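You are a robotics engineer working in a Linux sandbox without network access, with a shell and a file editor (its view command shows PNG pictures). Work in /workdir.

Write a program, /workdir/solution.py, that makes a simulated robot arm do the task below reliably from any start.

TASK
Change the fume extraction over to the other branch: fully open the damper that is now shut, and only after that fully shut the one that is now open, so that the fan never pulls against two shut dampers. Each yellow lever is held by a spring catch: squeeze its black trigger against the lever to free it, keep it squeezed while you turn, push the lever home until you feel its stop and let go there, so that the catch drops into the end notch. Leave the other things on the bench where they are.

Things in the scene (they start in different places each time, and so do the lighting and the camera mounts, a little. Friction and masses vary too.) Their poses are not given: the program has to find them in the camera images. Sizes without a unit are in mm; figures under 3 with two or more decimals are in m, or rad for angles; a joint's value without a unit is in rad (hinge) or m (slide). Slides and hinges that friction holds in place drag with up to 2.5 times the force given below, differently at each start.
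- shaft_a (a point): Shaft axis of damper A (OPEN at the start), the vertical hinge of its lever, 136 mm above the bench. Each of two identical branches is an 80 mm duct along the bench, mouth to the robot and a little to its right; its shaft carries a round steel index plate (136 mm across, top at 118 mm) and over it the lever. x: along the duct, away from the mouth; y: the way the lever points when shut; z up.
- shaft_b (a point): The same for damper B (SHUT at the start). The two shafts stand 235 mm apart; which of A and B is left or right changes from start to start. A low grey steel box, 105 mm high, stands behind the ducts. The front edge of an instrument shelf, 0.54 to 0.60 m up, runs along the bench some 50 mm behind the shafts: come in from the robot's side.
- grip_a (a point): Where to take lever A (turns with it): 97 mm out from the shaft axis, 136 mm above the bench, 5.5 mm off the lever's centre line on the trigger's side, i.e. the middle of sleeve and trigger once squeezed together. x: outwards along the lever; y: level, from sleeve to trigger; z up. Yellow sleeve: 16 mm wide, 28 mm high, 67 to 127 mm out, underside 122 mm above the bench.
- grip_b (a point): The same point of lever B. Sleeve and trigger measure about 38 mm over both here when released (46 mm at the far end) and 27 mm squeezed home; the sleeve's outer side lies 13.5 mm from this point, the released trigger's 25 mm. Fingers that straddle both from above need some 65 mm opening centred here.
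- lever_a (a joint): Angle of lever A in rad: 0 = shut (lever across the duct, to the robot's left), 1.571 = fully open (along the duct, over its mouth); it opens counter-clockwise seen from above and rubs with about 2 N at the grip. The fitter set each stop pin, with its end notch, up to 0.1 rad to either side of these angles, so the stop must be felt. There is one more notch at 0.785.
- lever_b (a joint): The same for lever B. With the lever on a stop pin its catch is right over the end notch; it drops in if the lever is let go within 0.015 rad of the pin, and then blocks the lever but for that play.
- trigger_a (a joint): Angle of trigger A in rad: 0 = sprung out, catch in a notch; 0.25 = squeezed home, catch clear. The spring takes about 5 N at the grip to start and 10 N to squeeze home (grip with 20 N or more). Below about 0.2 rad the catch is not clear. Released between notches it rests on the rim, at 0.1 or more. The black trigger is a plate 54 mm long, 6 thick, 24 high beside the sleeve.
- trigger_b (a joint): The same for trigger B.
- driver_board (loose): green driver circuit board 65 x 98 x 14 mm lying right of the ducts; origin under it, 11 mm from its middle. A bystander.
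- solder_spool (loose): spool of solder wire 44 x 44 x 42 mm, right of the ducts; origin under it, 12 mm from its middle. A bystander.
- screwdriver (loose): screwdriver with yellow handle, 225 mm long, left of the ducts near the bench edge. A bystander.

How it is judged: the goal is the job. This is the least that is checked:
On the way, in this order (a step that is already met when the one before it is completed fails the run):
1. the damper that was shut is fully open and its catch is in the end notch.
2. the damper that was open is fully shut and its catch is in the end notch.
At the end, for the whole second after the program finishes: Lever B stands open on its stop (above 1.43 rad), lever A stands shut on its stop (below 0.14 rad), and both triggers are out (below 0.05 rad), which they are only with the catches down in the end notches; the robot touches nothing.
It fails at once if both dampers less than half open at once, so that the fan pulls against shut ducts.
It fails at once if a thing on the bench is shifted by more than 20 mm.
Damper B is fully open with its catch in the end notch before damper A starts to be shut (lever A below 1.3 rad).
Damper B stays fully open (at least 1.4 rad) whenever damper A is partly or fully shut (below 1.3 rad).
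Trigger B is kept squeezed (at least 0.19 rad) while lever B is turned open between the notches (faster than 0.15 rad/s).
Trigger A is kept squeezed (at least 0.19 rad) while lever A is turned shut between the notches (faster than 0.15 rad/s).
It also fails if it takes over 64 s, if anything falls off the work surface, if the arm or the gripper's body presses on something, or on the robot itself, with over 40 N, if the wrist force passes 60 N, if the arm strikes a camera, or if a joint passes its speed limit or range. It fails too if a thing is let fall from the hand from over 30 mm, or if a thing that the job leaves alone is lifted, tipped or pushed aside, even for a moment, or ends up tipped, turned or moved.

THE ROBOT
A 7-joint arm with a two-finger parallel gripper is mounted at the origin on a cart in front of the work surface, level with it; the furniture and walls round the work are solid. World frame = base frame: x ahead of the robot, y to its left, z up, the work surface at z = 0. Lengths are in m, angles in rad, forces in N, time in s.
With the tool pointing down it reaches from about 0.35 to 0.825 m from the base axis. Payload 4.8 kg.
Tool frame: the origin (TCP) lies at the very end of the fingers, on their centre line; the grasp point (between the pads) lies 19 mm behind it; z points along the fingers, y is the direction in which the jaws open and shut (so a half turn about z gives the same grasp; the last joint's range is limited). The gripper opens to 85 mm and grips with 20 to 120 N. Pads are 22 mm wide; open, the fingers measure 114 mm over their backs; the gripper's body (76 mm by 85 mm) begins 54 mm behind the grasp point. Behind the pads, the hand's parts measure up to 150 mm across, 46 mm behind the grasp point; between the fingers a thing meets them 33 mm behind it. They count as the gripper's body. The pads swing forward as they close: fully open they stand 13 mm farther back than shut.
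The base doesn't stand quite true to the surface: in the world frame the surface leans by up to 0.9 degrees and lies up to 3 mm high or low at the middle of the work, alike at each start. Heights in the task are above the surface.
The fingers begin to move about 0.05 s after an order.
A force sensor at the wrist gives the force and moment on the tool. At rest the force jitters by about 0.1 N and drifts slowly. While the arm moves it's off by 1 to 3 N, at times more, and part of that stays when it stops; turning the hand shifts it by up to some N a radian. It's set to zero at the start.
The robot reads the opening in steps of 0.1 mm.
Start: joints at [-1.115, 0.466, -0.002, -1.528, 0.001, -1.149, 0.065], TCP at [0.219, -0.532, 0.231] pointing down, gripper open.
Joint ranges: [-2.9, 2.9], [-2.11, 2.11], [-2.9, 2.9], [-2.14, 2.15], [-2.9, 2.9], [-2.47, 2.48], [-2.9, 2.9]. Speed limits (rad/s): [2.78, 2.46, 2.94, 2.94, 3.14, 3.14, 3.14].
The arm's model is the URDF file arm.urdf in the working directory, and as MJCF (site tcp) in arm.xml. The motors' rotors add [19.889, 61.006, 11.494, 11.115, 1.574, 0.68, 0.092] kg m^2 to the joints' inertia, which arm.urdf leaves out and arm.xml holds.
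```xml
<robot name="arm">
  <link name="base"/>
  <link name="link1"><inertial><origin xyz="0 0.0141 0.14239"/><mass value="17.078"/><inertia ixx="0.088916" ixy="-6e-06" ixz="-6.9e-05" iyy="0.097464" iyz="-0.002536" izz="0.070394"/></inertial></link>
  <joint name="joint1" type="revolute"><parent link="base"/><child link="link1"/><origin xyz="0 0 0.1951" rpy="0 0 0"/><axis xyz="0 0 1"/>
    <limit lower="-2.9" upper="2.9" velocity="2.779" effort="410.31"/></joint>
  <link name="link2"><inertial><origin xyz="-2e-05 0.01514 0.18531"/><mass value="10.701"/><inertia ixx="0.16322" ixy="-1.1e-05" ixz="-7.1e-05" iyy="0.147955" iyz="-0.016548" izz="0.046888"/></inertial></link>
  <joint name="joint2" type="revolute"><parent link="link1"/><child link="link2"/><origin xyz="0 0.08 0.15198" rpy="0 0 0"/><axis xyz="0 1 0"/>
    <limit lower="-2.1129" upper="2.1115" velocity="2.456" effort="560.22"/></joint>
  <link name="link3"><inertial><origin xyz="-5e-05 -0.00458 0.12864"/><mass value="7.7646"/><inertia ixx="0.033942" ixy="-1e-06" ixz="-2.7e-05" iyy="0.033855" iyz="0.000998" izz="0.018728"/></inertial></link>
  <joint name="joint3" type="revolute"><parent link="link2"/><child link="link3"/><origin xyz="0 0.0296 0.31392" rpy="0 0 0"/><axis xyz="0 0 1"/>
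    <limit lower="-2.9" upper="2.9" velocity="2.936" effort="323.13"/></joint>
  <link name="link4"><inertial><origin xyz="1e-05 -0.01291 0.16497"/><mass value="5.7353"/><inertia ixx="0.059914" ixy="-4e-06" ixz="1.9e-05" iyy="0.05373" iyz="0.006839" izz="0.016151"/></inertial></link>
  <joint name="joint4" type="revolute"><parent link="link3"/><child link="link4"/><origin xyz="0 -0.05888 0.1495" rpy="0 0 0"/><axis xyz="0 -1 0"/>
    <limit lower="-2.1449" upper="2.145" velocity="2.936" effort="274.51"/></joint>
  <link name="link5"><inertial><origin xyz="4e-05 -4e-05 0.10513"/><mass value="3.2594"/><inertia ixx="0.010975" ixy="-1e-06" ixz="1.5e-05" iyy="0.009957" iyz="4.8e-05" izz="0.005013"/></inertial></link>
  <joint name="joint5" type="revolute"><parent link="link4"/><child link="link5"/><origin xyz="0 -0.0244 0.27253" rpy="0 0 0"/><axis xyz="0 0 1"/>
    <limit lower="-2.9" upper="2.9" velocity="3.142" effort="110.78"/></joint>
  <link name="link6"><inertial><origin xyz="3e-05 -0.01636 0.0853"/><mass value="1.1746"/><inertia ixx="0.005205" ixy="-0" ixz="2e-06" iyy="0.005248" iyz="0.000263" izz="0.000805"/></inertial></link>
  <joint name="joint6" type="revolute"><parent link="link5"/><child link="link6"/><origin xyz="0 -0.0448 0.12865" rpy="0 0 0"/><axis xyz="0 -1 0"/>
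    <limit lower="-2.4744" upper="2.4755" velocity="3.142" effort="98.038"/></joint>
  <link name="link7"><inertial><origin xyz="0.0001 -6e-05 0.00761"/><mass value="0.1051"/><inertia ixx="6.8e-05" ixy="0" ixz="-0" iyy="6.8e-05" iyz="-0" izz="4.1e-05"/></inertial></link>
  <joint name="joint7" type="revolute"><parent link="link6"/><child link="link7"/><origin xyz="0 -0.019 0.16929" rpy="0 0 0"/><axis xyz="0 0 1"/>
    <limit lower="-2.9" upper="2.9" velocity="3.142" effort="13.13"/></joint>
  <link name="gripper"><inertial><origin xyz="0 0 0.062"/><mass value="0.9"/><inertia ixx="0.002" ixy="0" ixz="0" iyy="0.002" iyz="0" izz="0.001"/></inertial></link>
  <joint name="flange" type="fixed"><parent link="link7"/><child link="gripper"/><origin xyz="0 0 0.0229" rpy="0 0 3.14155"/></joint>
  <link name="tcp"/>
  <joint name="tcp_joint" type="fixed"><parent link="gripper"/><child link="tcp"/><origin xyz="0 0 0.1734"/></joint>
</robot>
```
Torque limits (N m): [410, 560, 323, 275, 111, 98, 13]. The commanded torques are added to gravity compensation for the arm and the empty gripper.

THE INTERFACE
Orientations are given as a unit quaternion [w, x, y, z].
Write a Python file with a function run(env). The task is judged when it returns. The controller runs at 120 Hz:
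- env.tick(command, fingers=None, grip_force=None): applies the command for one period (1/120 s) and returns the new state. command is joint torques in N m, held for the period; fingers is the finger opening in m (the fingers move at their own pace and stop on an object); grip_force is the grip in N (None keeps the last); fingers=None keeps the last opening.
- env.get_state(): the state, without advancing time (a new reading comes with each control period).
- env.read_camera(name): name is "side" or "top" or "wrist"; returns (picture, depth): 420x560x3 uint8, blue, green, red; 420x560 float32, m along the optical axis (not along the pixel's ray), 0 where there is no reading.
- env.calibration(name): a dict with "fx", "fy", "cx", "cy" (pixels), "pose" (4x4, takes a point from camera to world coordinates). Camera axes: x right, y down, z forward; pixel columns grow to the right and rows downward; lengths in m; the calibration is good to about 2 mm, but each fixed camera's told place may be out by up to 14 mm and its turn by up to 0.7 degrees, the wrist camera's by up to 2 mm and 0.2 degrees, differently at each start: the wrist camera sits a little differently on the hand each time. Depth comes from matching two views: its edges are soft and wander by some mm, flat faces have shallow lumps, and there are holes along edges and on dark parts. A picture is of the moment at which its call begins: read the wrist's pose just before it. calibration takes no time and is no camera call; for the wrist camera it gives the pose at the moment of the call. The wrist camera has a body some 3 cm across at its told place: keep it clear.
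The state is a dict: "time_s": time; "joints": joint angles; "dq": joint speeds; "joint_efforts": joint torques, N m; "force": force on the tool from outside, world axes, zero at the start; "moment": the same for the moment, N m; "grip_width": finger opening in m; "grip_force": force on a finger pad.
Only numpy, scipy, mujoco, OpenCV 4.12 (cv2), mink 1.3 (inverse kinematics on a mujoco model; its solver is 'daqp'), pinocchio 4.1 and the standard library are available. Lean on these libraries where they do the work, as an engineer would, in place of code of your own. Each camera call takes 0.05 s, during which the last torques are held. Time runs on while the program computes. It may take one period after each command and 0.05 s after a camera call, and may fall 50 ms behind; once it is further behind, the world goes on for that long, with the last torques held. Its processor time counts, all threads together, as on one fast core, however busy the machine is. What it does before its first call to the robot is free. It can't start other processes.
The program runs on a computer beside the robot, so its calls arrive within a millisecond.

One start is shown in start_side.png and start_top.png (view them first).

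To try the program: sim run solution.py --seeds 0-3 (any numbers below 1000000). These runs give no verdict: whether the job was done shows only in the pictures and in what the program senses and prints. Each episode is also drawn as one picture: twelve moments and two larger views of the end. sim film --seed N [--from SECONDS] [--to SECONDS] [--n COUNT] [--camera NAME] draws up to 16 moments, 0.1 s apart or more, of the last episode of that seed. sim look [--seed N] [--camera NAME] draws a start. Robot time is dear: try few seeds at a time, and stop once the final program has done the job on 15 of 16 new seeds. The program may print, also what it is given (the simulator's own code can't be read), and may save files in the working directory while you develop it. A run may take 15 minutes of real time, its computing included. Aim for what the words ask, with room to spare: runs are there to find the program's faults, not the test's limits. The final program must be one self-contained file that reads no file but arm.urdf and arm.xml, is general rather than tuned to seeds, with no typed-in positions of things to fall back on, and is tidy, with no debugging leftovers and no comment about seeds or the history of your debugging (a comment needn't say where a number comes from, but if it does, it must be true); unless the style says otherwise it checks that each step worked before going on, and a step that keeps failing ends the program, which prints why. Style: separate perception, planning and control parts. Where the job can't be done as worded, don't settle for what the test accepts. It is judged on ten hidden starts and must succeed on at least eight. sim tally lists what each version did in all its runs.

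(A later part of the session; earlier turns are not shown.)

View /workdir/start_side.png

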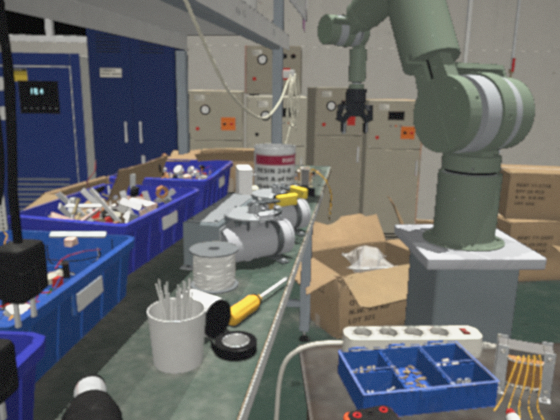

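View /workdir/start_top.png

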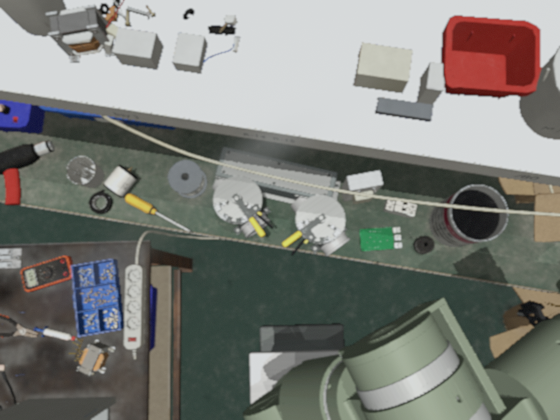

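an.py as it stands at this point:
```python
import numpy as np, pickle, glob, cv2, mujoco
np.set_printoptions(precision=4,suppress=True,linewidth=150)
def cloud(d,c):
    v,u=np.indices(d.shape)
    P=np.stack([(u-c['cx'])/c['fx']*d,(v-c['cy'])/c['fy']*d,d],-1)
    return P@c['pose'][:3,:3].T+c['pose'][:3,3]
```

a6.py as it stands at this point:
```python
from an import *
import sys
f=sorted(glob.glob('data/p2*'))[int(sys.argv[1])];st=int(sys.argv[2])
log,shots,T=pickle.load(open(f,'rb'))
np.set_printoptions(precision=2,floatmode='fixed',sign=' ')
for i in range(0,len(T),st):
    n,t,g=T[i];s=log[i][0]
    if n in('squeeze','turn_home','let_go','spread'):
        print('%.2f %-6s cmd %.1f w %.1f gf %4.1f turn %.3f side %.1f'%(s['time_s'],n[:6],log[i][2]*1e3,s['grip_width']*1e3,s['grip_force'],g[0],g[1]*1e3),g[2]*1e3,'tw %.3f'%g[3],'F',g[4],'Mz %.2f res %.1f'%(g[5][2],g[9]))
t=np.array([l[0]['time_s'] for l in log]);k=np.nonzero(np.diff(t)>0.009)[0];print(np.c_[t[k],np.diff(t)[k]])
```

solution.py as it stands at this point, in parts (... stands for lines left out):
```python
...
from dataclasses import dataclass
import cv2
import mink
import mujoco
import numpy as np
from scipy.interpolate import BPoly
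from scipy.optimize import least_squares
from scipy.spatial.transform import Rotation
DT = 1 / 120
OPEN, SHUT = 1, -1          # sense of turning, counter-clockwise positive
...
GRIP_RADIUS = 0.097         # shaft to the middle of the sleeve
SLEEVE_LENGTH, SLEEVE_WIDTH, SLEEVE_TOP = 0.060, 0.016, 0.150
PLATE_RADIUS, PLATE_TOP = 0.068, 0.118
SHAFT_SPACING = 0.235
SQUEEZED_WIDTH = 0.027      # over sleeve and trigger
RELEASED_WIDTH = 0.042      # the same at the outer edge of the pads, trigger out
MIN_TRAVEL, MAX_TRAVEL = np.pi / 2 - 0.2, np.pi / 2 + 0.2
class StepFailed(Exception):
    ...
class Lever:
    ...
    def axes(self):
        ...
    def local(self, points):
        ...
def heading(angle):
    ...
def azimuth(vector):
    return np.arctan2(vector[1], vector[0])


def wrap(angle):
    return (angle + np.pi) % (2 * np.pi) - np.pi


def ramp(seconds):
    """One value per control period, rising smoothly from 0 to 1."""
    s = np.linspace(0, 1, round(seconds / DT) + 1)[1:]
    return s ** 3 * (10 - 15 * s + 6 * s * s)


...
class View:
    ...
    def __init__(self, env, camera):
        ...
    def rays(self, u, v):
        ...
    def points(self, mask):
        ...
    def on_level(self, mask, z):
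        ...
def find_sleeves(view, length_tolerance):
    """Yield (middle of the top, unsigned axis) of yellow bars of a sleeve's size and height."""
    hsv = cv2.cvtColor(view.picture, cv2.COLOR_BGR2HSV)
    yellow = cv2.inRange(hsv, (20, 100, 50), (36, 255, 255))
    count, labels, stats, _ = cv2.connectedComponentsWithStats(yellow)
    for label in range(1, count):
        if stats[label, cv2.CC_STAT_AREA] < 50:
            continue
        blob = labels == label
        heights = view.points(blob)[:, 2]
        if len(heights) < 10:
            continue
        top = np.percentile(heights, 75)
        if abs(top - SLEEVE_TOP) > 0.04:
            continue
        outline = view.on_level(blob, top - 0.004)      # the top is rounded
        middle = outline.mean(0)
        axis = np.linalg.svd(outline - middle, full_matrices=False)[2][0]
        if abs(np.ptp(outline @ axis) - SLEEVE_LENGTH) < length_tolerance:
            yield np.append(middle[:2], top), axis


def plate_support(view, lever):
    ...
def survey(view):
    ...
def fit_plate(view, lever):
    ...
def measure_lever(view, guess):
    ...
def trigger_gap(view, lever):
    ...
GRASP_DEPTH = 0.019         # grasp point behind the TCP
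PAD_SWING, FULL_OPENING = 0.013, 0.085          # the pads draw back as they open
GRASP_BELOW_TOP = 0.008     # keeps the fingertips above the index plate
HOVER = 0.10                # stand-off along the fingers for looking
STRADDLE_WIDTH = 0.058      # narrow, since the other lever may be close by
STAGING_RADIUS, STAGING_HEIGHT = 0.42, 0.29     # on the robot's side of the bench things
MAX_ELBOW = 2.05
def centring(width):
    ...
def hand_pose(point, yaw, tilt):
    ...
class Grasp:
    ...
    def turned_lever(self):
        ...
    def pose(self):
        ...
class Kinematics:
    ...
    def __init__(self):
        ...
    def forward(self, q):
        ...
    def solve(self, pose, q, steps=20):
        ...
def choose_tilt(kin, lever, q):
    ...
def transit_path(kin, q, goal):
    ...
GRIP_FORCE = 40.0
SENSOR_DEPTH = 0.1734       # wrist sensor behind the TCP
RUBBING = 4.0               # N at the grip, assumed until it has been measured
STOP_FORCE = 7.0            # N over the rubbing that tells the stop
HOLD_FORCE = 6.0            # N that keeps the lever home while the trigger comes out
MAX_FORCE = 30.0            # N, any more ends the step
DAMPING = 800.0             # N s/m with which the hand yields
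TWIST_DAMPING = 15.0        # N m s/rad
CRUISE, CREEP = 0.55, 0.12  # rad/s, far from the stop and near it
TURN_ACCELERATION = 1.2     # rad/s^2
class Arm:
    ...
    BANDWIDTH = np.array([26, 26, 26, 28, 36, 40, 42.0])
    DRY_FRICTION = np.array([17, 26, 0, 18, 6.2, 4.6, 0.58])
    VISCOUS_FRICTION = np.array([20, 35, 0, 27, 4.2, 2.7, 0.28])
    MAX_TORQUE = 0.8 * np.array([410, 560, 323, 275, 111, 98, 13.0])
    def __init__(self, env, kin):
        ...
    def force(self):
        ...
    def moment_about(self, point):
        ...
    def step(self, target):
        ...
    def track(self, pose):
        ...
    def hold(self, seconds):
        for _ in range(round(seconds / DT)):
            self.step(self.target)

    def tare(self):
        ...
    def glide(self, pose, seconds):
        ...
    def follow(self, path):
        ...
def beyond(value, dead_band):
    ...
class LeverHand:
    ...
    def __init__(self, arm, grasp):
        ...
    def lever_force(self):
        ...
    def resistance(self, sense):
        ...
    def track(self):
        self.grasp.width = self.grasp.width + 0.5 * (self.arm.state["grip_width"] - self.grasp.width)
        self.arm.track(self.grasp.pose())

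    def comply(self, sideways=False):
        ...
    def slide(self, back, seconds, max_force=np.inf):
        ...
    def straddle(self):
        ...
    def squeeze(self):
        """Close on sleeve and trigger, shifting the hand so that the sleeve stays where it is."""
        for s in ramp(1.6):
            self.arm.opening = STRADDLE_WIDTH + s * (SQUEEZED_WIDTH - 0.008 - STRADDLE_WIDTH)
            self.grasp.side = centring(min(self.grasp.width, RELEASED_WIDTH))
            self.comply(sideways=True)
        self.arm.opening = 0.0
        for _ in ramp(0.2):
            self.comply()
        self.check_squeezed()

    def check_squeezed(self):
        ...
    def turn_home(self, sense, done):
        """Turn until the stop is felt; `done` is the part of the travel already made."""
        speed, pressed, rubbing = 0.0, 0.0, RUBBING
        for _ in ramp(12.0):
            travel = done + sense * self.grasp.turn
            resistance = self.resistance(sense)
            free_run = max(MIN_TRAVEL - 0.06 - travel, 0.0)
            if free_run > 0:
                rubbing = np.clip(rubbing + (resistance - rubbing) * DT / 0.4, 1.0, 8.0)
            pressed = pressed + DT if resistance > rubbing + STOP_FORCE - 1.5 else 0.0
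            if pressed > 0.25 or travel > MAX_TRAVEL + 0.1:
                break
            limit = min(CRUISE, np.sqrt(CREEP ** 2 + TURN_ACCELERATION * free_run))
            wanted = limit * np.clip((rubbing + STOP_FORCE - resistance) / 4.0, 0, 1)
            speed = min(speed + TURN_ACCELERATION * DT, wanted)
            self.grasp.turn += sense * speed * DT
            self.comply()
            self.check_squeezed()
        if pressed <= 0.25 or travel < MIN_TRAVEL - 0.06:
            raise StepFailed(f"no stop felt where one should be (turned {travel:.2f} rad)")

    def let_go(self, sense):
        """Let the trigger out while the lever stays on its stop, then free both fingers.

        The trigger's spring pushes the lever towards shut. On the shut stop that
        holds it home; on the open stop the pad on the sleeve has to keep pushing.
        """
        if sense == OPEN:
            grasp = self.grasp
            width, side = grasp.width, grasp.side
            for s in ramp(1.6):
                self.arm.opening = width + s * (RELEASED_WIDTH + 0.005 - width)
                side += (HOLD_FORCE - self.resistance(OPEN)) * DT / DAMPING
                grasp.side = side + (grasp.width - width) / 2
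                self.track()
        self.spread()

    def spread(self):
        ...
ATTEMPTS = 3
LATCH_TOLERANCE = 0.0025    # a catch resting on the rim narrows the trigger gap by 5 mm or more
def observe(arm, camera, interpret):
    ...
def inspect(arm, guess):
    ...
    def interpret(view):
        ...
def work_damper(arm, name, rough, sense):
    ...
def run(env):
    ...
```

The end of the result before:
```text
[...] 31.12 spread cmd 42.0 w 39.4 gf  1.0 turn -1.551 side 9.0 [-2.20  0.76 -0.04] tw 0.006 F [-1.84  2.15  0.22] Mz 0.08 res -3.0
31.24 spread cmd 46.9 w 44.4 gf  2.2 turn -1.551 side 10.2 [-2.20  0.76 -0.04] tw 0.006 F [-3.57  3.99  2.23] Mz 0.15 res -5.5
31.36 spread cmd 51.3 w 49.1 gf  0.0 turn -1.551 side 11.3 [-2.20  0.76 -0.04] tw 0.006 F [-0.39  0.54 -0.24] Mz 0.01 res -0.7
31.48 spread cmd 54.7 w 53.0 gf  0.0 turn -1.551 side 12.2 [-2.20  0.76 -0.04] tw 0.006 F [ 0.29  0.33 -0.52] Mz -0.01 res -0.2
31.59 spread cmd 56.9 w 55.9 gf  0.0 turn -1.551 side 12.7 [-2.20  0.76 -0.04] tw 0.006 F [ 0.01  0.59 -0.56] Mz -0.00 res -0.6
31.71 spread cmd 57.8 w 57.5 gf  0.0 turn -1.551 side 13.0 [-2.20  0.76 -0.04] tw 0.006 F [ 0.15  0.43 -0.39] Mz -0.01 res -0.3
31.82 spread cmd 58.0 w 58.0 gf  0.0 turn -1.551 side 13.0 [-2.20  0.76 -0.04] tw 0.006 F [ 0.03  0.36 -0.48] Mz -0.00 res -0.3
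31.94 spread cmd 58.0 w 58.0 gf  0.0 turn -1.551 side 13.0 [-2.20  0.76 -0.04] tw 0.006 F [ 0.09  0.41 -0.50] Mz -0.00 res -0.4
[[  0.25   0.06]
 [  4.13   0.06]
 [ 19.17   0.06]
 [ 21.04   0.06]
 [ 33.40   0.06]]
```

```bash
cd /workdir; python3 - <<'E'
s=open('solution.py').read()
def rep(a,b):
    global s
    assert s.count(a)==1,a
    s=s.replace(a,b)
rep('''def ramp(seconds):''','''def periods(seconds):
    return range(round(seconds / DT))


def ramp(seconds):''')
rep("for _ in ramp(0.2)","for _ in periods(0.2)")
rep("for _ in ramp(12.0)","for _ in periods(12.0)")
rep("for _ in range(round(seconds / DT))","for _ in periods(seconds)")
rep("self.grasp.width = self.grasp.width + 0.5","self.grasp.width += 0.5")
open('solution.py','w').write(s)
E
cat > a9.py <<'E'
from an import *
from solution import *
import sys
kin=Kinematics();m=kin.model;d=mujoco.MjData(m)
for f in sorted(glob.glob('data/p2*'))[-int(sys.argv[1]):]:
    log,shots,T=pickle.load(open(f,'rb'))
    n,p,dep,c,t=shots[0];P=cloud(dep,c);Q=P[(dep>0)&(P[...,2]>0.56)&(P[...,2]<0.65)&(P[...,0]>0.45)]
    E=np.array([np.median(q[q[:,0].argsort()[:12]],0) for q in (Q[abs(Q[:,1]-y)<0.01] for y in np.arange(-0.2,0.41,0.1))]);k=np.polyfit(E[:,1],E[:,0],1)
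    cl=[];q4=[]
    for l in log[::6]:
        d.qpos[:]=l[0]['joints'];mujoco.mj_forward(m,d);R=d.xmat[6].reshape(3,3);o=d.xpos[6]
        pts=[o+R[:,1]*s for s in(-0.07,0.14)]
        cl.append(min(np.hypot((np.polyval(k,x[1])-x[0])*0.98,max(0,0.54-x[2])) for x in pts)-0.06);q4.append(abs(d.qpos[3]))
    out='shelf clearance %.0f mm, max elbow %.3f'%(1e3*min(cl),max(q4))
    for name in('slide','squeeze','turn_home','let_go','spread'):
        F=np.array([t[2][4] for t in T if t[0]==name]);out+=' | %s %.1f'%(name,np.linalg.norm(F,axis=1).max())
    r=[t[2][9] for t in T if t[0]=='let_go'];w=[l[0]['grip_width'] for l,t in zip(log,T) if t[0]=='turn_home']
    g=np.array([t[2][2] for t in T if t[2]])
    print(out,'\n   hold min %.1f'%min(r),'w',min(w),max(w),'give',abs(g).max(0)*1e3,'tilts',sorted({round(np.degrees(t[2][8])) for t in T if t[2]}),[t[2][6] for t in T if t[2]][0],T[-1][2][6])
E
cat solution.py devlib.py p2.py > probe2.py; sim run probe2.py --seeds 5-8; python3 a9.py 5
```

```text
seed 5: ran (34.13 s, 0.17 s of it while the program computed)
  peaks (forces smoothed over 0.04 s; joint_speed as a share of its limit): {'wrist_N': 16.76, 'joint_speed': 0.48}
  printed:
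    damper B: turned 1.675 rad, trigger gap 29.3 mm (30.2 mm at first)
    damper A: turned 1.491 rad, trigger gap 29.3 mm (29.1 mm at first)
    changed over: B is latched open, A is latched shut
    data/p2_1799214588688.pkl
seed 6: ran (33.85 s, 0.19 s of it while the program computed)
  peaks (forces smoothed over 0.04 s; joint_speed as a share of its limit): {'wrist_N': 24.52, 'joint_speed': 0.49}
  printed:
    damper B: turned 1.672 rad, trigger gap 29.5 mm (29.8 mm at first)
    damper A: turned 1.505 rad, trigger gap 29.3 mm (29.0 mm at first)
    changed over: B is latched open, A is latched shut
    data/p2_1799214590156.pkl
seed 7: ran (35.31 s, 0.13 s of it while the program computed)
  peaks (forces smoothed over 0.04 s; joint_speed as a share of its limit): {'wrist_N': 11.86, 'joint_speed': 0.48}
  printed:
    damper B: turned 1.588 rad, trigger gap 29.5 mm (29.5 mm at first)
    damper A: turned 1.605 rad, trigger gap 30.0 mm (29.7 mm at first)
    changed over: B is latched open, A is latched shut
    data/p2_1799214590055.pkl
seed 8: ran (35.38 s, 0.19 s of it while the program computed)
  peaks (forces smoothed over 0.04 s; joint_speed as a share of its limit): {'wrist_N': 25.36, 'joint_speed': 0.48}
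  printed:
    damper B: turned 1.667 rad, trigger gap 29.6 mm (29.7 mm at first)
    damper A: turned 1.648 rad, trigger gap 29.7 mm (29.3 mm at first)
    changed over: B is latched open, A is latched shut
    data/p2_1799214591039.pkl
seed 5 drawn, picture: /workdir/pics/film_11_5.png
seed 6 drawn, picture: /workdir/pics/film_11_6.png
seed 7 drawn, picture: /workdir/pics/film_11_7.png
seed 8 drawn, picture: /workdir/pics/film_11_8.png
4 run
shelf clearance 38 mm, max elbow 2.034 | slide 2.0 | squeeze 9.7 | turn_home 10.7 | let_go 12.6 | spread 11.3 
   hold min 3.7 w 0.025920000000000002 0.02604 give [2.2043 0.7558 1.3961] tilts [-3, 15] [0.6096 0.1712 0.1529] [ 0.5181 -0.0426  0.1514]
shelf clearance 50 mm, max elbow 2.032 | slide 1.5 | squeeze 6.2 | turn_home 13.7 | let_go 14.1 | spread 17.0 
   hold min 4.5 w 0.025920000000000002 0.02604 give [2.3352 0.4537 1.2543] tilts [-3, 15] [ 0.5199 -0.0256  0.1523] [0.6038 0.1972 0.1529]
shelf clearance 45 mm, max elbow 2.035 | slide 2.1 | squeeze 10.5 | turn_home 11.1 | let_go 12.1 | spread 11.6 
   hold min 3.6 w 0.025920000000000002 0.025920000000000002 give [1.5092 1.2082 1.425 ] tilts [-3, 15] [0.6007 0.2032 0.1542] [ 0.5144 -0.0148  0.1528]
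shelf clearance 52 mm, max elbow 2.022 | slide 2.0 | squeeze 8.0 | turn_home 12.5 | let_go 25.6 | spread 13.8 
   hold min 2.8 w 0.025920000000000002 0.025920000000000002 give [0.5972 0.8491 1.3995] tilts [-3, 12] [ 0.5165 -0.0601  0.1543] [0.5951 0.162  0.1545]
shelf clearance 48 mm, max elbow 2.016 | slide 2.2 | squeeze 7.6 | turn_home 14.1 | let_go 26.8 | spread 12.8 
   hold min 3.2 w 0.025920000000000002 0.02604 give [1.7448 1.062  1.5   ] tilts [-3, 12] [ 0.5225 -0.0137  0.1541] [0.582  0.2142 0.1543]
```

```bash
cd /workdir; python3 a6.py -1 5 | grep let_go; python3 a6.py -2 8 | grep let_go
```

View /workdir/pics/film_11_8.png

```text
13.91 let_go cmd 25.9 w 25.9 gf 41.4 turn 1.666 side 4.7 [ 0.67  1.06 -1.40] tw 0.008 F [ -1.52 -10.12  -0.08] Mz -0.18 res 11.9
13.95 let_go cmd 25.9 w 25.9 gf 41.4 turn 1.666 side 4.4 [ 0.67  1.06 -1.40] tw 0.008 F [ -1.49 -10.16  -0.19] Mz -0.17 res 11.9
13.99 let_go cmd 26.0 w 25.9 gf 41.1 turn 1.666 side 4.1 [ 0.67  1.06 -1.40] tw 0.008 F [-1.33 -9.93 -2.77] Mz -0.17 res 11.6
14.03 let_go cmd 26.1 w 25.9 gf 40.3 turn 1.666 side 3.8 [ 0.67  1.06 -1.40] tw 0.008 F [-0.11 -9.09 -8.77] Mz -0.17 res 10.9
14.07 let_go cmd 26.3 w 25.9 gf 40.3 turn 1.666 side 3.6 [ 0.67  1.06 -1.40] tw 0.008 F [  0.25  -6.97 -15.66] Mz -0.21 res 9.1
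14.12 let_go cmd 26.5 w 26.3 gf 28.2 turn 1.666 side 3.5 [ 0.67  1.06 -1.40] tw 0.008 F [ -2.59  -3.70 -21.86] Mz -0.19 res 5.7
14.16 let_go cmd 26.8 w 26.4 gf 21.4 turn 1.666 side 3.7 [ 0.67  1.06 -1.40] tw 0.008 F [ -4.61  -2.53 -25.46] Mz -0.18 res 4.4
14.20 let_go cmd 27.2 w 26.8 gf 14.2 turn 1.666 side 4.0 [ 0.67  1.06 -1.40] tw 0.008 F [ -4.85  -1.48 -25.67] Mz -0.20 res 3.6
14.24 let_go cmd 27.7 w 27.0 gf  9.9 turn 1.666 side 4.2 [ 0.67  1.06 -1.40] tw 0.008 F [ -4.75  -1.32 -19.83] Mz -0.19 res 3.2
14.28 let_go cmd 28.2 w 27.5 gf  8.5 turn 1.666 side 4.6 [ 0.67  1.06 -1.40] tw 0.008 F [ -4.62  -1.62 -14.70] Mz -0.17 res 3.4
14.32 let_go cmd 28.9 w 28.0 gf  9.3 turn 1.666 side 4.9 [ 0.67  1.06 -1.40] tw 0.008 F [ -4.39  -3.50 -11.68] Mz -0.18 res 5.4
14.37 let_go cmd 29.6 w 28.6 gf  8.4 turn 1.666 side 5.2 [ 0.67  1.06 -1.40] tw 0.008 F [-4.35 -3.85 -9.78] Mz -0.17 res 5.6
14.41 let_go cmd 30.3 w 29.3 gf  8.3 turn 1.666 side 5.6 [ 0.67  1.06 -1.40] tw 0.008 F [-3.66 -3.37 -8.60] Mz -0.16 res 5.0
14.45 let_go cmd 31.2 w 30.0 gf  9.3 turn 1.666 side 5.9 [ 0.67  1.06 -1.40] tw 0.008 F [-3.20 -5.50 -6.21] Mz -0.17 res 7.3
14.49 let_go cmd 32.1 w 30.8 gf  7.7 turn 1.666 side 6.2 [ 0.67  1.06 -1.40] tw 0.008 F [-2.78 -4.37 -4.81] Mz -0.15 res 5.9
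14.53 let_go cmd 33.0 w 31.7 gf  8.2 turn 1.666 side 6.7 [ 0.67  1.06 -1.40] tw 0.008 F [-1.82 -4.30 -4.07] Mz -0.13 res 5.7
14.57 let_go cmd 34.0 w 32.6 gf  8.4 turn 1.666 side 7.1 [ 0.67  1.06 -1.40] tw 0.008 F [-1.23 -5.89 -2.95] Mz -0.13 res 7.2
14.62 let_go cmd 35.0 w 33.6 gf  7.4 turn 1.666 side 7.5 [ 0.67  1.06 -1.40] tw 0.008 F [-1.47 -4.71 -2.50] Mz -0.12 res 5.9
14.66 let_go cmd 36.0 w 34.6 gf  7.8 turn 1.666 side 8.0 [ 0.67  1.06 -1.40] tw 0.008 F [-1.97 -5.40 -1.63] Mz -0.11 res 6.6
14.70 let_go cmd 37.1 w 35.6 gf  7.3 turn 1.666 side 8.5 [ 0.67  1.06 -1.40] tw 0.008 F [-2.17 -5.86 -0.89] Mz -0.11 res 7.0
14.74 let_go cmd 38.1 w 36.6 gf  6.4 turn 1.666 side 9.0 [ 0.67  1.06 -1.40] tw 0.008 F [-2.25 -4.74 -0.69] Mz -0.09 res 5.6
14.78 let_go cmd 39.1 w 37.7 gf  7.1 turn 1.666 side 9.5 [ 0.67  1.06 -1.40] tw 0.008 F [-2.50 -6.00 -0.03] Mz -0.05 res 6.5
14.82 let_go cmd 40.1 w 38.6 gf  6.8 turn 1.666 side 10.0 [ 0.67  1.06 -1.40] tw 0.008 F [-2.97 -6.40  0.78] Mz -0.01 res 6.5
14.87 let_go cmd 41.0 w 39.7 gf  6.6 turn 1.666 side 10.5 [ 0.67  1.06 -1.40] tw 0.008 F [-3.38 -6.46  1.37] Mz 0.05 res 6.0
14.91 let_go cmd 41.9 w 40.6 gf  6.7 turn 1.666 side 10.9 [ 0.67  1.06 -1.40] tw 0.008 F [-3.31 -7.11  2.55] Mz 0.09 res 6.2
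14.95 let_go cmd 42.7 w 41.5 gf  3.6 turn 1.666 side 11.4 [ 0.67  1.06 -1.40] tw 0.008 F [-2.36 -7.23  3.98] Mz -0.04 res 7.7
14.99 let_go cmd 43.5 w 42.4 gf  2.7 turn 1.666 side 11.7 [ 0.67  1.06 -1.40] tw 0.008 F [-2.46 -5.66  4.09] Mz -0.05 res 6.1
15.03 let_go cmd 44.2 w 43.2 gf  3.0 turn 1.666 side 12.2 [ 0.67  1.06 -1.40] tw 0.008 F [-2.47 -5.52  4.46] Mz -0.06 res 6.2
15.07 let_go cmd 44.8 w 43.9 gf  3.2 turn 1.666 side 12.5 [ 0.67  1.06 -1.40] tw 0.008 F [-2.56 -5.93  5.04] Mz -0.06 res 6.5
15.12 let_go cmd 45.4 w 44.5 gf  2.9 turn 1.666 side 12.9 [ 0.67  1.06 -1.40] tw 0.008 F [-2.86 -5.39  4.72] Mz -0.06 res 6.0
15.16 let_go cmd 45.8 w 45.1 gf  2.7 turn 1.666 side 13.2 [ 0.67  1.06 -1.40] tw 0.008 F [-3.13 -4.99  4.69] Mz -0.06 res 5.6
15.20 let_go cmd 46.2 w 45.6 gf  3.5 turn 1.666 side 13.5 [ 0.67  1.06 -1.40] tw 0.008 F [-3.17 -6.05  5.84] Mz -0.06 res 6.7
15.24 let_go cmd 46.5 w 46.1 gf  2.4 turn 1.666 side 13.7 [ 0.67  1.06 -1.40] tw 0.008 F [-3.00 -5.01  4.35] Mz -0.06 res 5.7
15.28 let_go cmd 46.7 w 46.3 gf  2.8 turn 1.666 side 13.9 [ 0.67  1.06 -1.40] tw 0.008 F [-3.31 -4.86  3.82] Mz -0.05 res 5.4
15.32 let_go cmd 46.8 w 46.6 gf  2.7 turn 1.666 side 14.1 [ 0.67  1.06 -1.40] tw 0.008 F [-3.22 -5.25  4.55] Mz -0.06 res 5.9
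15.37 let_go cmd 46.9 w 46.8 gf  2.4 turn 1.666 side 14.2 [ 0.67  1.06 -1.40] tw 0.008 F [-3.03 -4.61  3.69] Mz -0.06 res 5.3
15.41 let_go cmd 47.0 w 46.9 gf  2.5 turn 1.666 side 14.3 [ 0.67  1.06 -1.40] tw 0.008 F [-3.24 -5.06  3.54] Mz -0.05 res 5.6
15.45 let_go cmd 47.0 w 46.9 gf  2.6 turn 1.666 side 14.3 [ 0.67  1.06 -1.40] tw 0.008 F [-3.37 -5.44  4.01] Mz -0.07 res 6.1
13.62 let_go cmd 25.9 w 25.9 gf 41.3 turn 1.678 side 4.5 [ 0.19  0.54 -1.30] tw -0.003 F [-0.29 -9.30 -0.26] Mz -0.23 res 11.6
13.69 let_go cmd 26.0 w 25.9 gf 40.8 turn 1.678 side 4.1 [ 0.19  0.54 -1.30] tw -0.003 F [ 0.06 -9.11 -4.82] Mz -0.23 res 11.5
13.76 let_go cmd 26.2 w 25.8 gf 40.4 turn 1.678 side 3.7 [ 0.19  0.54 -1.30] tw -0.003 F [ -1.57  -5.50 -14.10] Mz -0.26 res 8.2
13.82 let_go cmd 26.6 w 26.3 gf 24.2 turn 1.678 side 3.8 [ 0.19  0.54 -1.30] tw -0.003 F [ -5.18  -1.44 -23.55] Mz -0.28 res 4.3
13.89 let_go cmd 27.2 w 26.8 gf 13.6 turn 1.678 side 4.2 [ 0.19  0.54 -1.30] tw -0.003 F [ -6.94  -0.50 -23.25] Mz -0.26 res 3.2
13.96 let_go cmd 28.0 w 27.2 gf  8.9 turn 1.678 side 4.7 [ 0.19  0.54 -1.30] tw -0.003 F [ -5.40  -1.62 -14.42] Mz -0.19 res 3.6
14.03 let_go cmd 29.0 w 28.1 gf  9.0 turn 1.678 side 5.1 [ 0.19  0.54 -1.30] tw -0.003 F [-4.79 -4.04 -9.97] Mz -0.19 res 6.0
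14.09 let_go cmd 30.2 w 29.2 gf  8.9 turn 1.678 side 5.6 [ 0.19  0.54 -1.30] tw -0.003 F [-3.56 -4.16 -7.86] Mz -0.18 res 6.0
14.16 let_go cmd 31.5 w 30.4 gf  7.6 turn 1.678 side 6.1 [ 0.19  0.54 -1.30] tw -0.003 F [-3.17 -4.10 -4.72] Mz -0.19 res 6.1
14.22 let_go cmd 33.0 w 31.7 gf  8.8 turn 1.678 side 6.8 [ 0.19  0.54 -1.30] tw -0.003 F [-2.09 -5.34 -4.13] Mz -0.19 res 7.3
14.29 let_go cmd 34.6 w 33.2 gf  7.0 turn 1.678 side 7.4 [ 0.19  0.54 -1.30] tw -0.003 F [-1.87 -4.22 -3.33] Mz -0.18 res 6.0
14.36 let_go cmd 36.3 w 34.8 gf  7.4 turn 1.678 side 8.2 [ 0.19  0.54 -1.30] tw -0.003 F [-1.18 -5.05 -1.74] Mz -0.15 res 6.6
14.43 let_go cmd 37.9 w 36.5 gf  6.6 turn 1.678 side 8.9 [ 0.19  0.54 -1.30] tw -0.003 F [-0.49 -5.07 -0.32] Mz -0.12 res 6.3
14.49 let_go cmd 39.5 w 38.0 gf  6.3 turn 1.678 side 9.8 [ 0.19  0.54 -1.30] tw -0.003 F [-1.02 -5.15  1.15] Mz -0.06 res 5.8
14.56 let_go cmd 41.0 w 39.7 gf  6.7 turn 1.678 side 10.6 [ 0.19  0.54 -1.30] tw -0.003 F [-0.66 -6.40  2.96] Mz 0.02 res 6.2
14.62 let_go cmd 42.4 w 41.2 gf  4.0 turn 1.678 side 11.3 [ 0.19  0.54 -1.30] tw -0.003 F [ 0.12 -7.58  4.93] Mz -0.02 res 7.8
14.69 let_go cmd 43.6 w 42.5 gf  2.5 turn 1.678 side 11.9 [ 0.19  0.54 -1.30] tw -0.003 F [ 0.03 -4.93  4.56] Mz -0.07 res 5.7
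14.76 let_go cmd 44.7 w 43.8 gf  3.2 turn 1.678 side 12.5 [ 0.19  0.54 -1.30] tw -0.003 F [-0.81 -6.29  5.13] Mz -0.09 res 7.2
14.82 let_go cmd 45.5 w 44.8 gf  2.7 turn 1.678 side 13.0 [ 0.19  0.54 -1.30] tw -0.003 F [-0.96 -5.07  4.27] Mz -0.08 res 5.9
14.89 let_go cmd 46.2 w 45.6 gf  3.1 turn 1.678 side 13.5 [ 0.19  0.54 -1.30] tw -0.003 F [-1.18 -5.73  5.63] Mz -0.09 res 6.6
14.96 let_go cmd 46.6 w 46.2 gf  2.3 turn 1.678 side 13.9 [ 0.19  0.54 -1.30] tw -0.003 F [-0.88 -4.39  3.86] Mz -0.08 res 5.2
15.03 let_go cmd 46.9 w 46.7 gf  2.2 turn 1.678 side 14.1 [ 0.19  0.54 -1.30] tw -0.003 F [-1.03 -4.71  4.44] Mz -0.08 res 5.5
15.09 let_go cmd 47.0 w 46.9 gf  3.0 turn 1.678 side 14.3 [ 0.19  0.54 -1.30] tw -0.003 F [-1.23 -5.06  4.70] Mz -0.08 res 5.9
15.16 let_go cmd 47.0 w 47.0 gf  2.1 turn 1.678 side 14.4 [ 0.19  0.54 -1.30] tw -0.003 F [-1.20 -4.43  3.95] Mz -0.07 res 5.2
```

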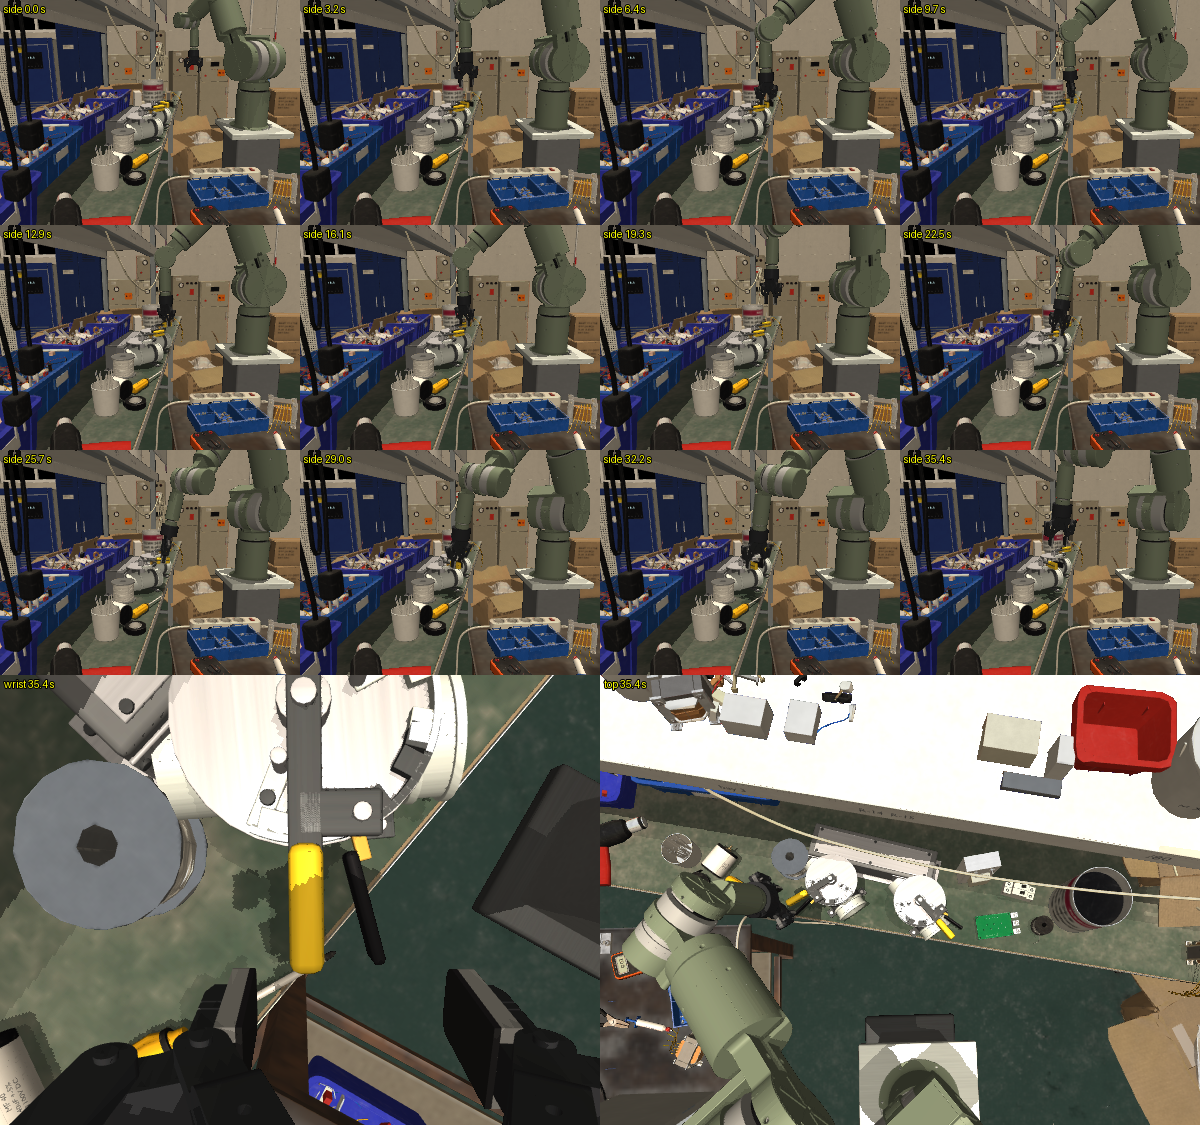

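```bash
cd /workdir; python3 - <<'E'
s=open('solution.py').read()
def rep(a,b):
    global s
    assert s.count(a)==1,a
    s=s.replace(a,b)
rep('''            width, side = grasp.width, grasp.side
            for s in ramp(1.6):
                self.arm.opening = width + s * (RELEASED_WIDTH + 0.005 - width)
                side += (HOLD_FORCE - self.resistance(OPEN)) * DT / DAMPING
                grasp.side = side + (grasp.width - width) / 2
                self.track()
''','''            width, side, pressing = grasp.width, grasp.side, self.resistance(OPEN)
            for s in ramp(1.6):
                self.arm.opening = width + s * (RELEASED_WIDTH + 0.005 - width)
                push = pressing + min(3 * s, 1.0) * (HOLD_FORCE - pressing)
                side += (push - self.resistance(OPEN)) * DT / DAMPING
                grasp.side = side + (grasp.width - width) / 2
                self.comply()
''')
rep('''    yellow = cv2.inRange(hsv, (20, 100, 50), (36, 255, 255))
    count, labels, stats, _ = cv2.connectedComponentsWithStats(yellow)
''','''    yellow = cv2.inRange(hsv, (17, 100, 45), (38, 255, 255))
    raised = np.zeros_like(yellow)      # parts the sleeves from yellow things lower down
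    raised[(yellow > 0) & (view.depth > 0)] = 255 * (view.points(yellow > 0)[:, 2] > 0.09)
    yellow &= cv2.dilate(raised, np.ones((7, 7), np.uint8))
    count, labels, stats, _ = cv2.connectedComponentsWithStats(yellow)
''')
open('solution.py','w').write(s)
E
cat > a10.py <<'E'
from an import *
from solution import *
class E:
    def __init__(s,x): s.x=x
    def calibration(s,n): return s.x[3]
    def read_camera(s,n): return s.x[1],s.x[2]
for f in sorted(glob.glob('data/p2*')):
    log,shots,T=pickle.load(open(f,'rb'))
    a,b=survey(View(E(shots[0]),''));print(f)
    for i,sh in enumerate(shots[1:]):
        V=View(E(sh),'');g=(b,b,a,a)[i];g=Lever(g.shaft,g.angle+(0,1.57,0,-1.57)[i])
        L=measure_lever(V,g)
        (mid,ax),=[x for x in find_sleeves(V,0.008) if np.linalg.norm(x[0]-L.shaft-0.097*heading(L.angle))<0.01]
        P=L.local(cloud(sh[2],sh[3]));k=(sh[2]>0)&(abs(P[...,0]-0.097)<0.026)&(abs(P[...,1])<0.005)&(abs(P[...,2])<0.006)
        hsv=cv2.cvtColor(sh[1],cv2.COLOR_BGR2HSV)[k]
        kt=(sh[2]>0)&(abs(P[...,0]-0.1)<0.02)&(P[...,1]>0.012)&(P[...,1]<0.045)&(abs(P[...,2]+0.003)<0.01)
        print('  ',L.shaft*1e3,'coarse %.0f mm %.2f'%(1e3*np.linalg.norm((L.shaft-g.shaft)[:2]),wrap(L.angle-g.angle)),'disagree %.1f'%(2e3*np.linalg.norm(np.cross(ax,heading(L.angle)))*0.097),'gap %.1f n %d'%(1e3*trigger_gap(V,L),kt.sum()),np.percentile(hsv,1,axis=0),np.percentile(hsv,99,axis=0))
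E
python3 a10.py; cat solution.py devlib.py p2.py > probe2.py; sim run probe2.py --seeds 8-9; python3 a9.py 2
```

```text
data/p2_1799214349515.pkl
   [595.3158 156.7579 153.0491] coarse 13 mm -0.01 disagree 1.6 gap 29.9 n 892 [ 25. 193. 146.] [ 28.   255.   241.15]
   [595.5822 155.7131 152.5186] coarse 13 mm -0.01 disagree 1.4 gap 29.3 n 853 [ 27.   182.   208.84] [ 28. 255. 245.]
   [504.8088 -60.6678 152.2772] coarse 11 mm 0.02 disagree 0.9 gap 29.8 n 471 [ 27. 241. 219.] [ 27. 255. 250.]
   [505.2323 -60.4559 152.941 ] coarse 10 mm 0.03 disagree 0.9 gap 30.5 n 530 [ 27. 175. 214.] [ 28. 255. 255.]
data/p2_1799214521044.pkl
   [609.6452 171.2187 152.8717] coarse 11 mm 0.02 disagree 0.6 gap 29.4 n 1191 [ 25. 206. 165.] [ 30.   255.   227.48]
   [609.0628 173.3786 152.183 ] coarse 9 mm 0.13 disagree 0.9 gap 29.0 n 963 [ 26. 198. 215.] [ 28. 255. 230.]
   [518.1387 -42.628  151.399 ] coarse 14 mm 0.01 disagree 0.7 gap 29.6 n 1057 [ 25. 206. 178.] [ 27. 255. 218.]
   [518.8984 -45.4219 152.1045] coarse 15 mm 0.05 disagree 1.4 gap 29.7 n 580 [ 25. 206. 156.] [ 26. 255. 169.]
data/p2_1799214588688.pkl
   [519.8888 -25.5842 152.3129] coarse 2 mm 0.01 disagree 1.6 gap 30.2 n 702 [ 25. 216. 145.] [ 29. 255. 220.]
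   [520.9416 -22.3864 151.472 ] coarse 3 mm 0.11 disagree 0.8 gap 29.3 n 766 [ 25. 212. 153.] [ 29. 255. 229.]
   [603.8186 197.2239 152.8506] coarse 5 mm -0.00 disagree 1.1 gap 29.1 n 1175 [ 25. 197. 171.] [ 31. 255. 229.]
   [602.6551 194.6424 153.5062] coarse 4 mm 0.07 disagree 1.1 gap 29.3 n 825 [ 27. 185. 215.] [ 31. 255. 223.]
data/p2_1799214590055.pkl
   [600.723  203.1172 154.1681] coarse 2 mm 0.02 disagree 0.6 gap 29.5 n 1060 [ 26.   210.   208.89] [ 30. 255. 227.]
   [599.3055 204.0223 153.419 ] coarse 2 mm 0.04 disagree 0.5 gap 29.4 n 865 [ 25. 207. 161.] [ 30. 255. 237.]
   [514.4887 -14.8218 152.7789] coarse 2 mm -0.02 disagree 1.8 gap 29.7 n 780 [ 25. 210. 149.] [ 27. 255. 245.]
   [516.3025 -16.5071 153.451 ] coarse 1 mm -0.05 disagree 1.5 gap 30.0 n 654 [ 25.   212.27 139.  ] [ 26. 255. 182.]
data/p2_1799214590156.pkl
   [516.4842 -60.1691 154.3064] coarse 4 mm -0.01 disagree 1.3 gap 29.9 n 606 [ 26.   228.08 181.  ] [ 29. 255. 227.]
   [516.833  -58.9428 153.4464] coarse 5 mm 0.09 disagree 1.5 gap 29.5 n 709 [ 26. 231. 189.] [ 29. 255. 235.]
   [595.1531 161.9953 154.461 ] coarse 7 mm 0.00 disagree 0.6 gap 29.0 n 982 [ 27. 194. 206.] [ 30. 255. 234.]
   [595.3325 161.6185 155.1658] coarse 7 mm 0.07 disagree 1.1 gap 29.3 n 935 [ 26.   202.   190.58] [ 30. 255. 228.]
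data/p2_1799214591039.pkl
   [522.5171 -13.6695 154.1258] coarse 9 mm 0.03 disagree 1.2 gap 29.7 n 495 [ 24. 225. 149.] [ 25. 255. 191.]
   [521.0187 -12.092  153.19  ] coarse 10 mm 0.12 disagree 1.4 gap 29.6 n 752 [ 25. 227. 200.] [ 26. 255. 242.]
   [581.9932 214.2153 154.2841] coarse 11 mm 0.01 disagree 1.0 gap 29.3 n 928 [ 24. 200. 157.] [ 31. 255. 218.]
   [583.2585 213.8204 155.0988] coarse 10 mm -0.07 disagree 0.4 gap 29.7 n 804 [ 25. 200. 177.] [ 31. 255. 218.]
seed 8: ran (35.12 s, 0.16 s of it while the program computed)
  peaks (forces smoothed over 0.04 s; joint_speed as a share of its limit): {'wrist_N': 12.39, 'joint_speed': 0.48}
  printed:
    damper B: turned 1.663 rad, trigger gap 29.8 mm (29.8 mm at first)
    damper A: turned 1.649 rad, trigger gap 29.4 mm (29.5 mm at first)
    changed over: B is latched open, A is latched shut
    data/p2_1799214679998.pkl
seed 9: ran (34.44 s, 0.2 s of it while the program computed)
  peaks (forces smoothed over 0.04 s; joint_speed as a share of its limit): {'wrist_N': 12.79, 'joint_speed': 0.49}
  printed:
    damper B: turned 1.696 rad, trigger gap 29.6 mm (29.8 mm at first)
    damper A: turned 1.531 rad, trigger gap 29.2 mm (29.1 mm at first)
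    changed over: B is latched open, A is latched shut
    data/p2_1799214680757.pkl
seed 8 drawn, picture: /workdir/pics/film_13_8.png
seed 9 drawn, picture: /workdir/pics/film_13_9.png
2 run
shelf clearance 48 mm, max elbow 2.017 | slide 2.0 | squeeze 6.1 | turn_home 14.6 | let_go 12.3 | spread 12.6 
   hold min 5.2 w 0.025920000000000002 0.02604 give [1.9292 1.08   1.5729] tilts [-3, 12] [ 0.5224 -0.0135  0.1541] [0.582  0.2143 0.1543]
shelf clearance 54 mm, max elbow 2.030 | slide 1.6 | squeeze 9.2 | turn_home 13.5 | let_go 12.8 | spread 13.4 
   hold min 5.2 w 0.025920000000000002 0.025920000000000002 give [1.0243 0.6244 1.6988] tilts [0, 12] [ 0.5312 -0.0675  0.1533] [0.593  0.1603 0.1536]
```

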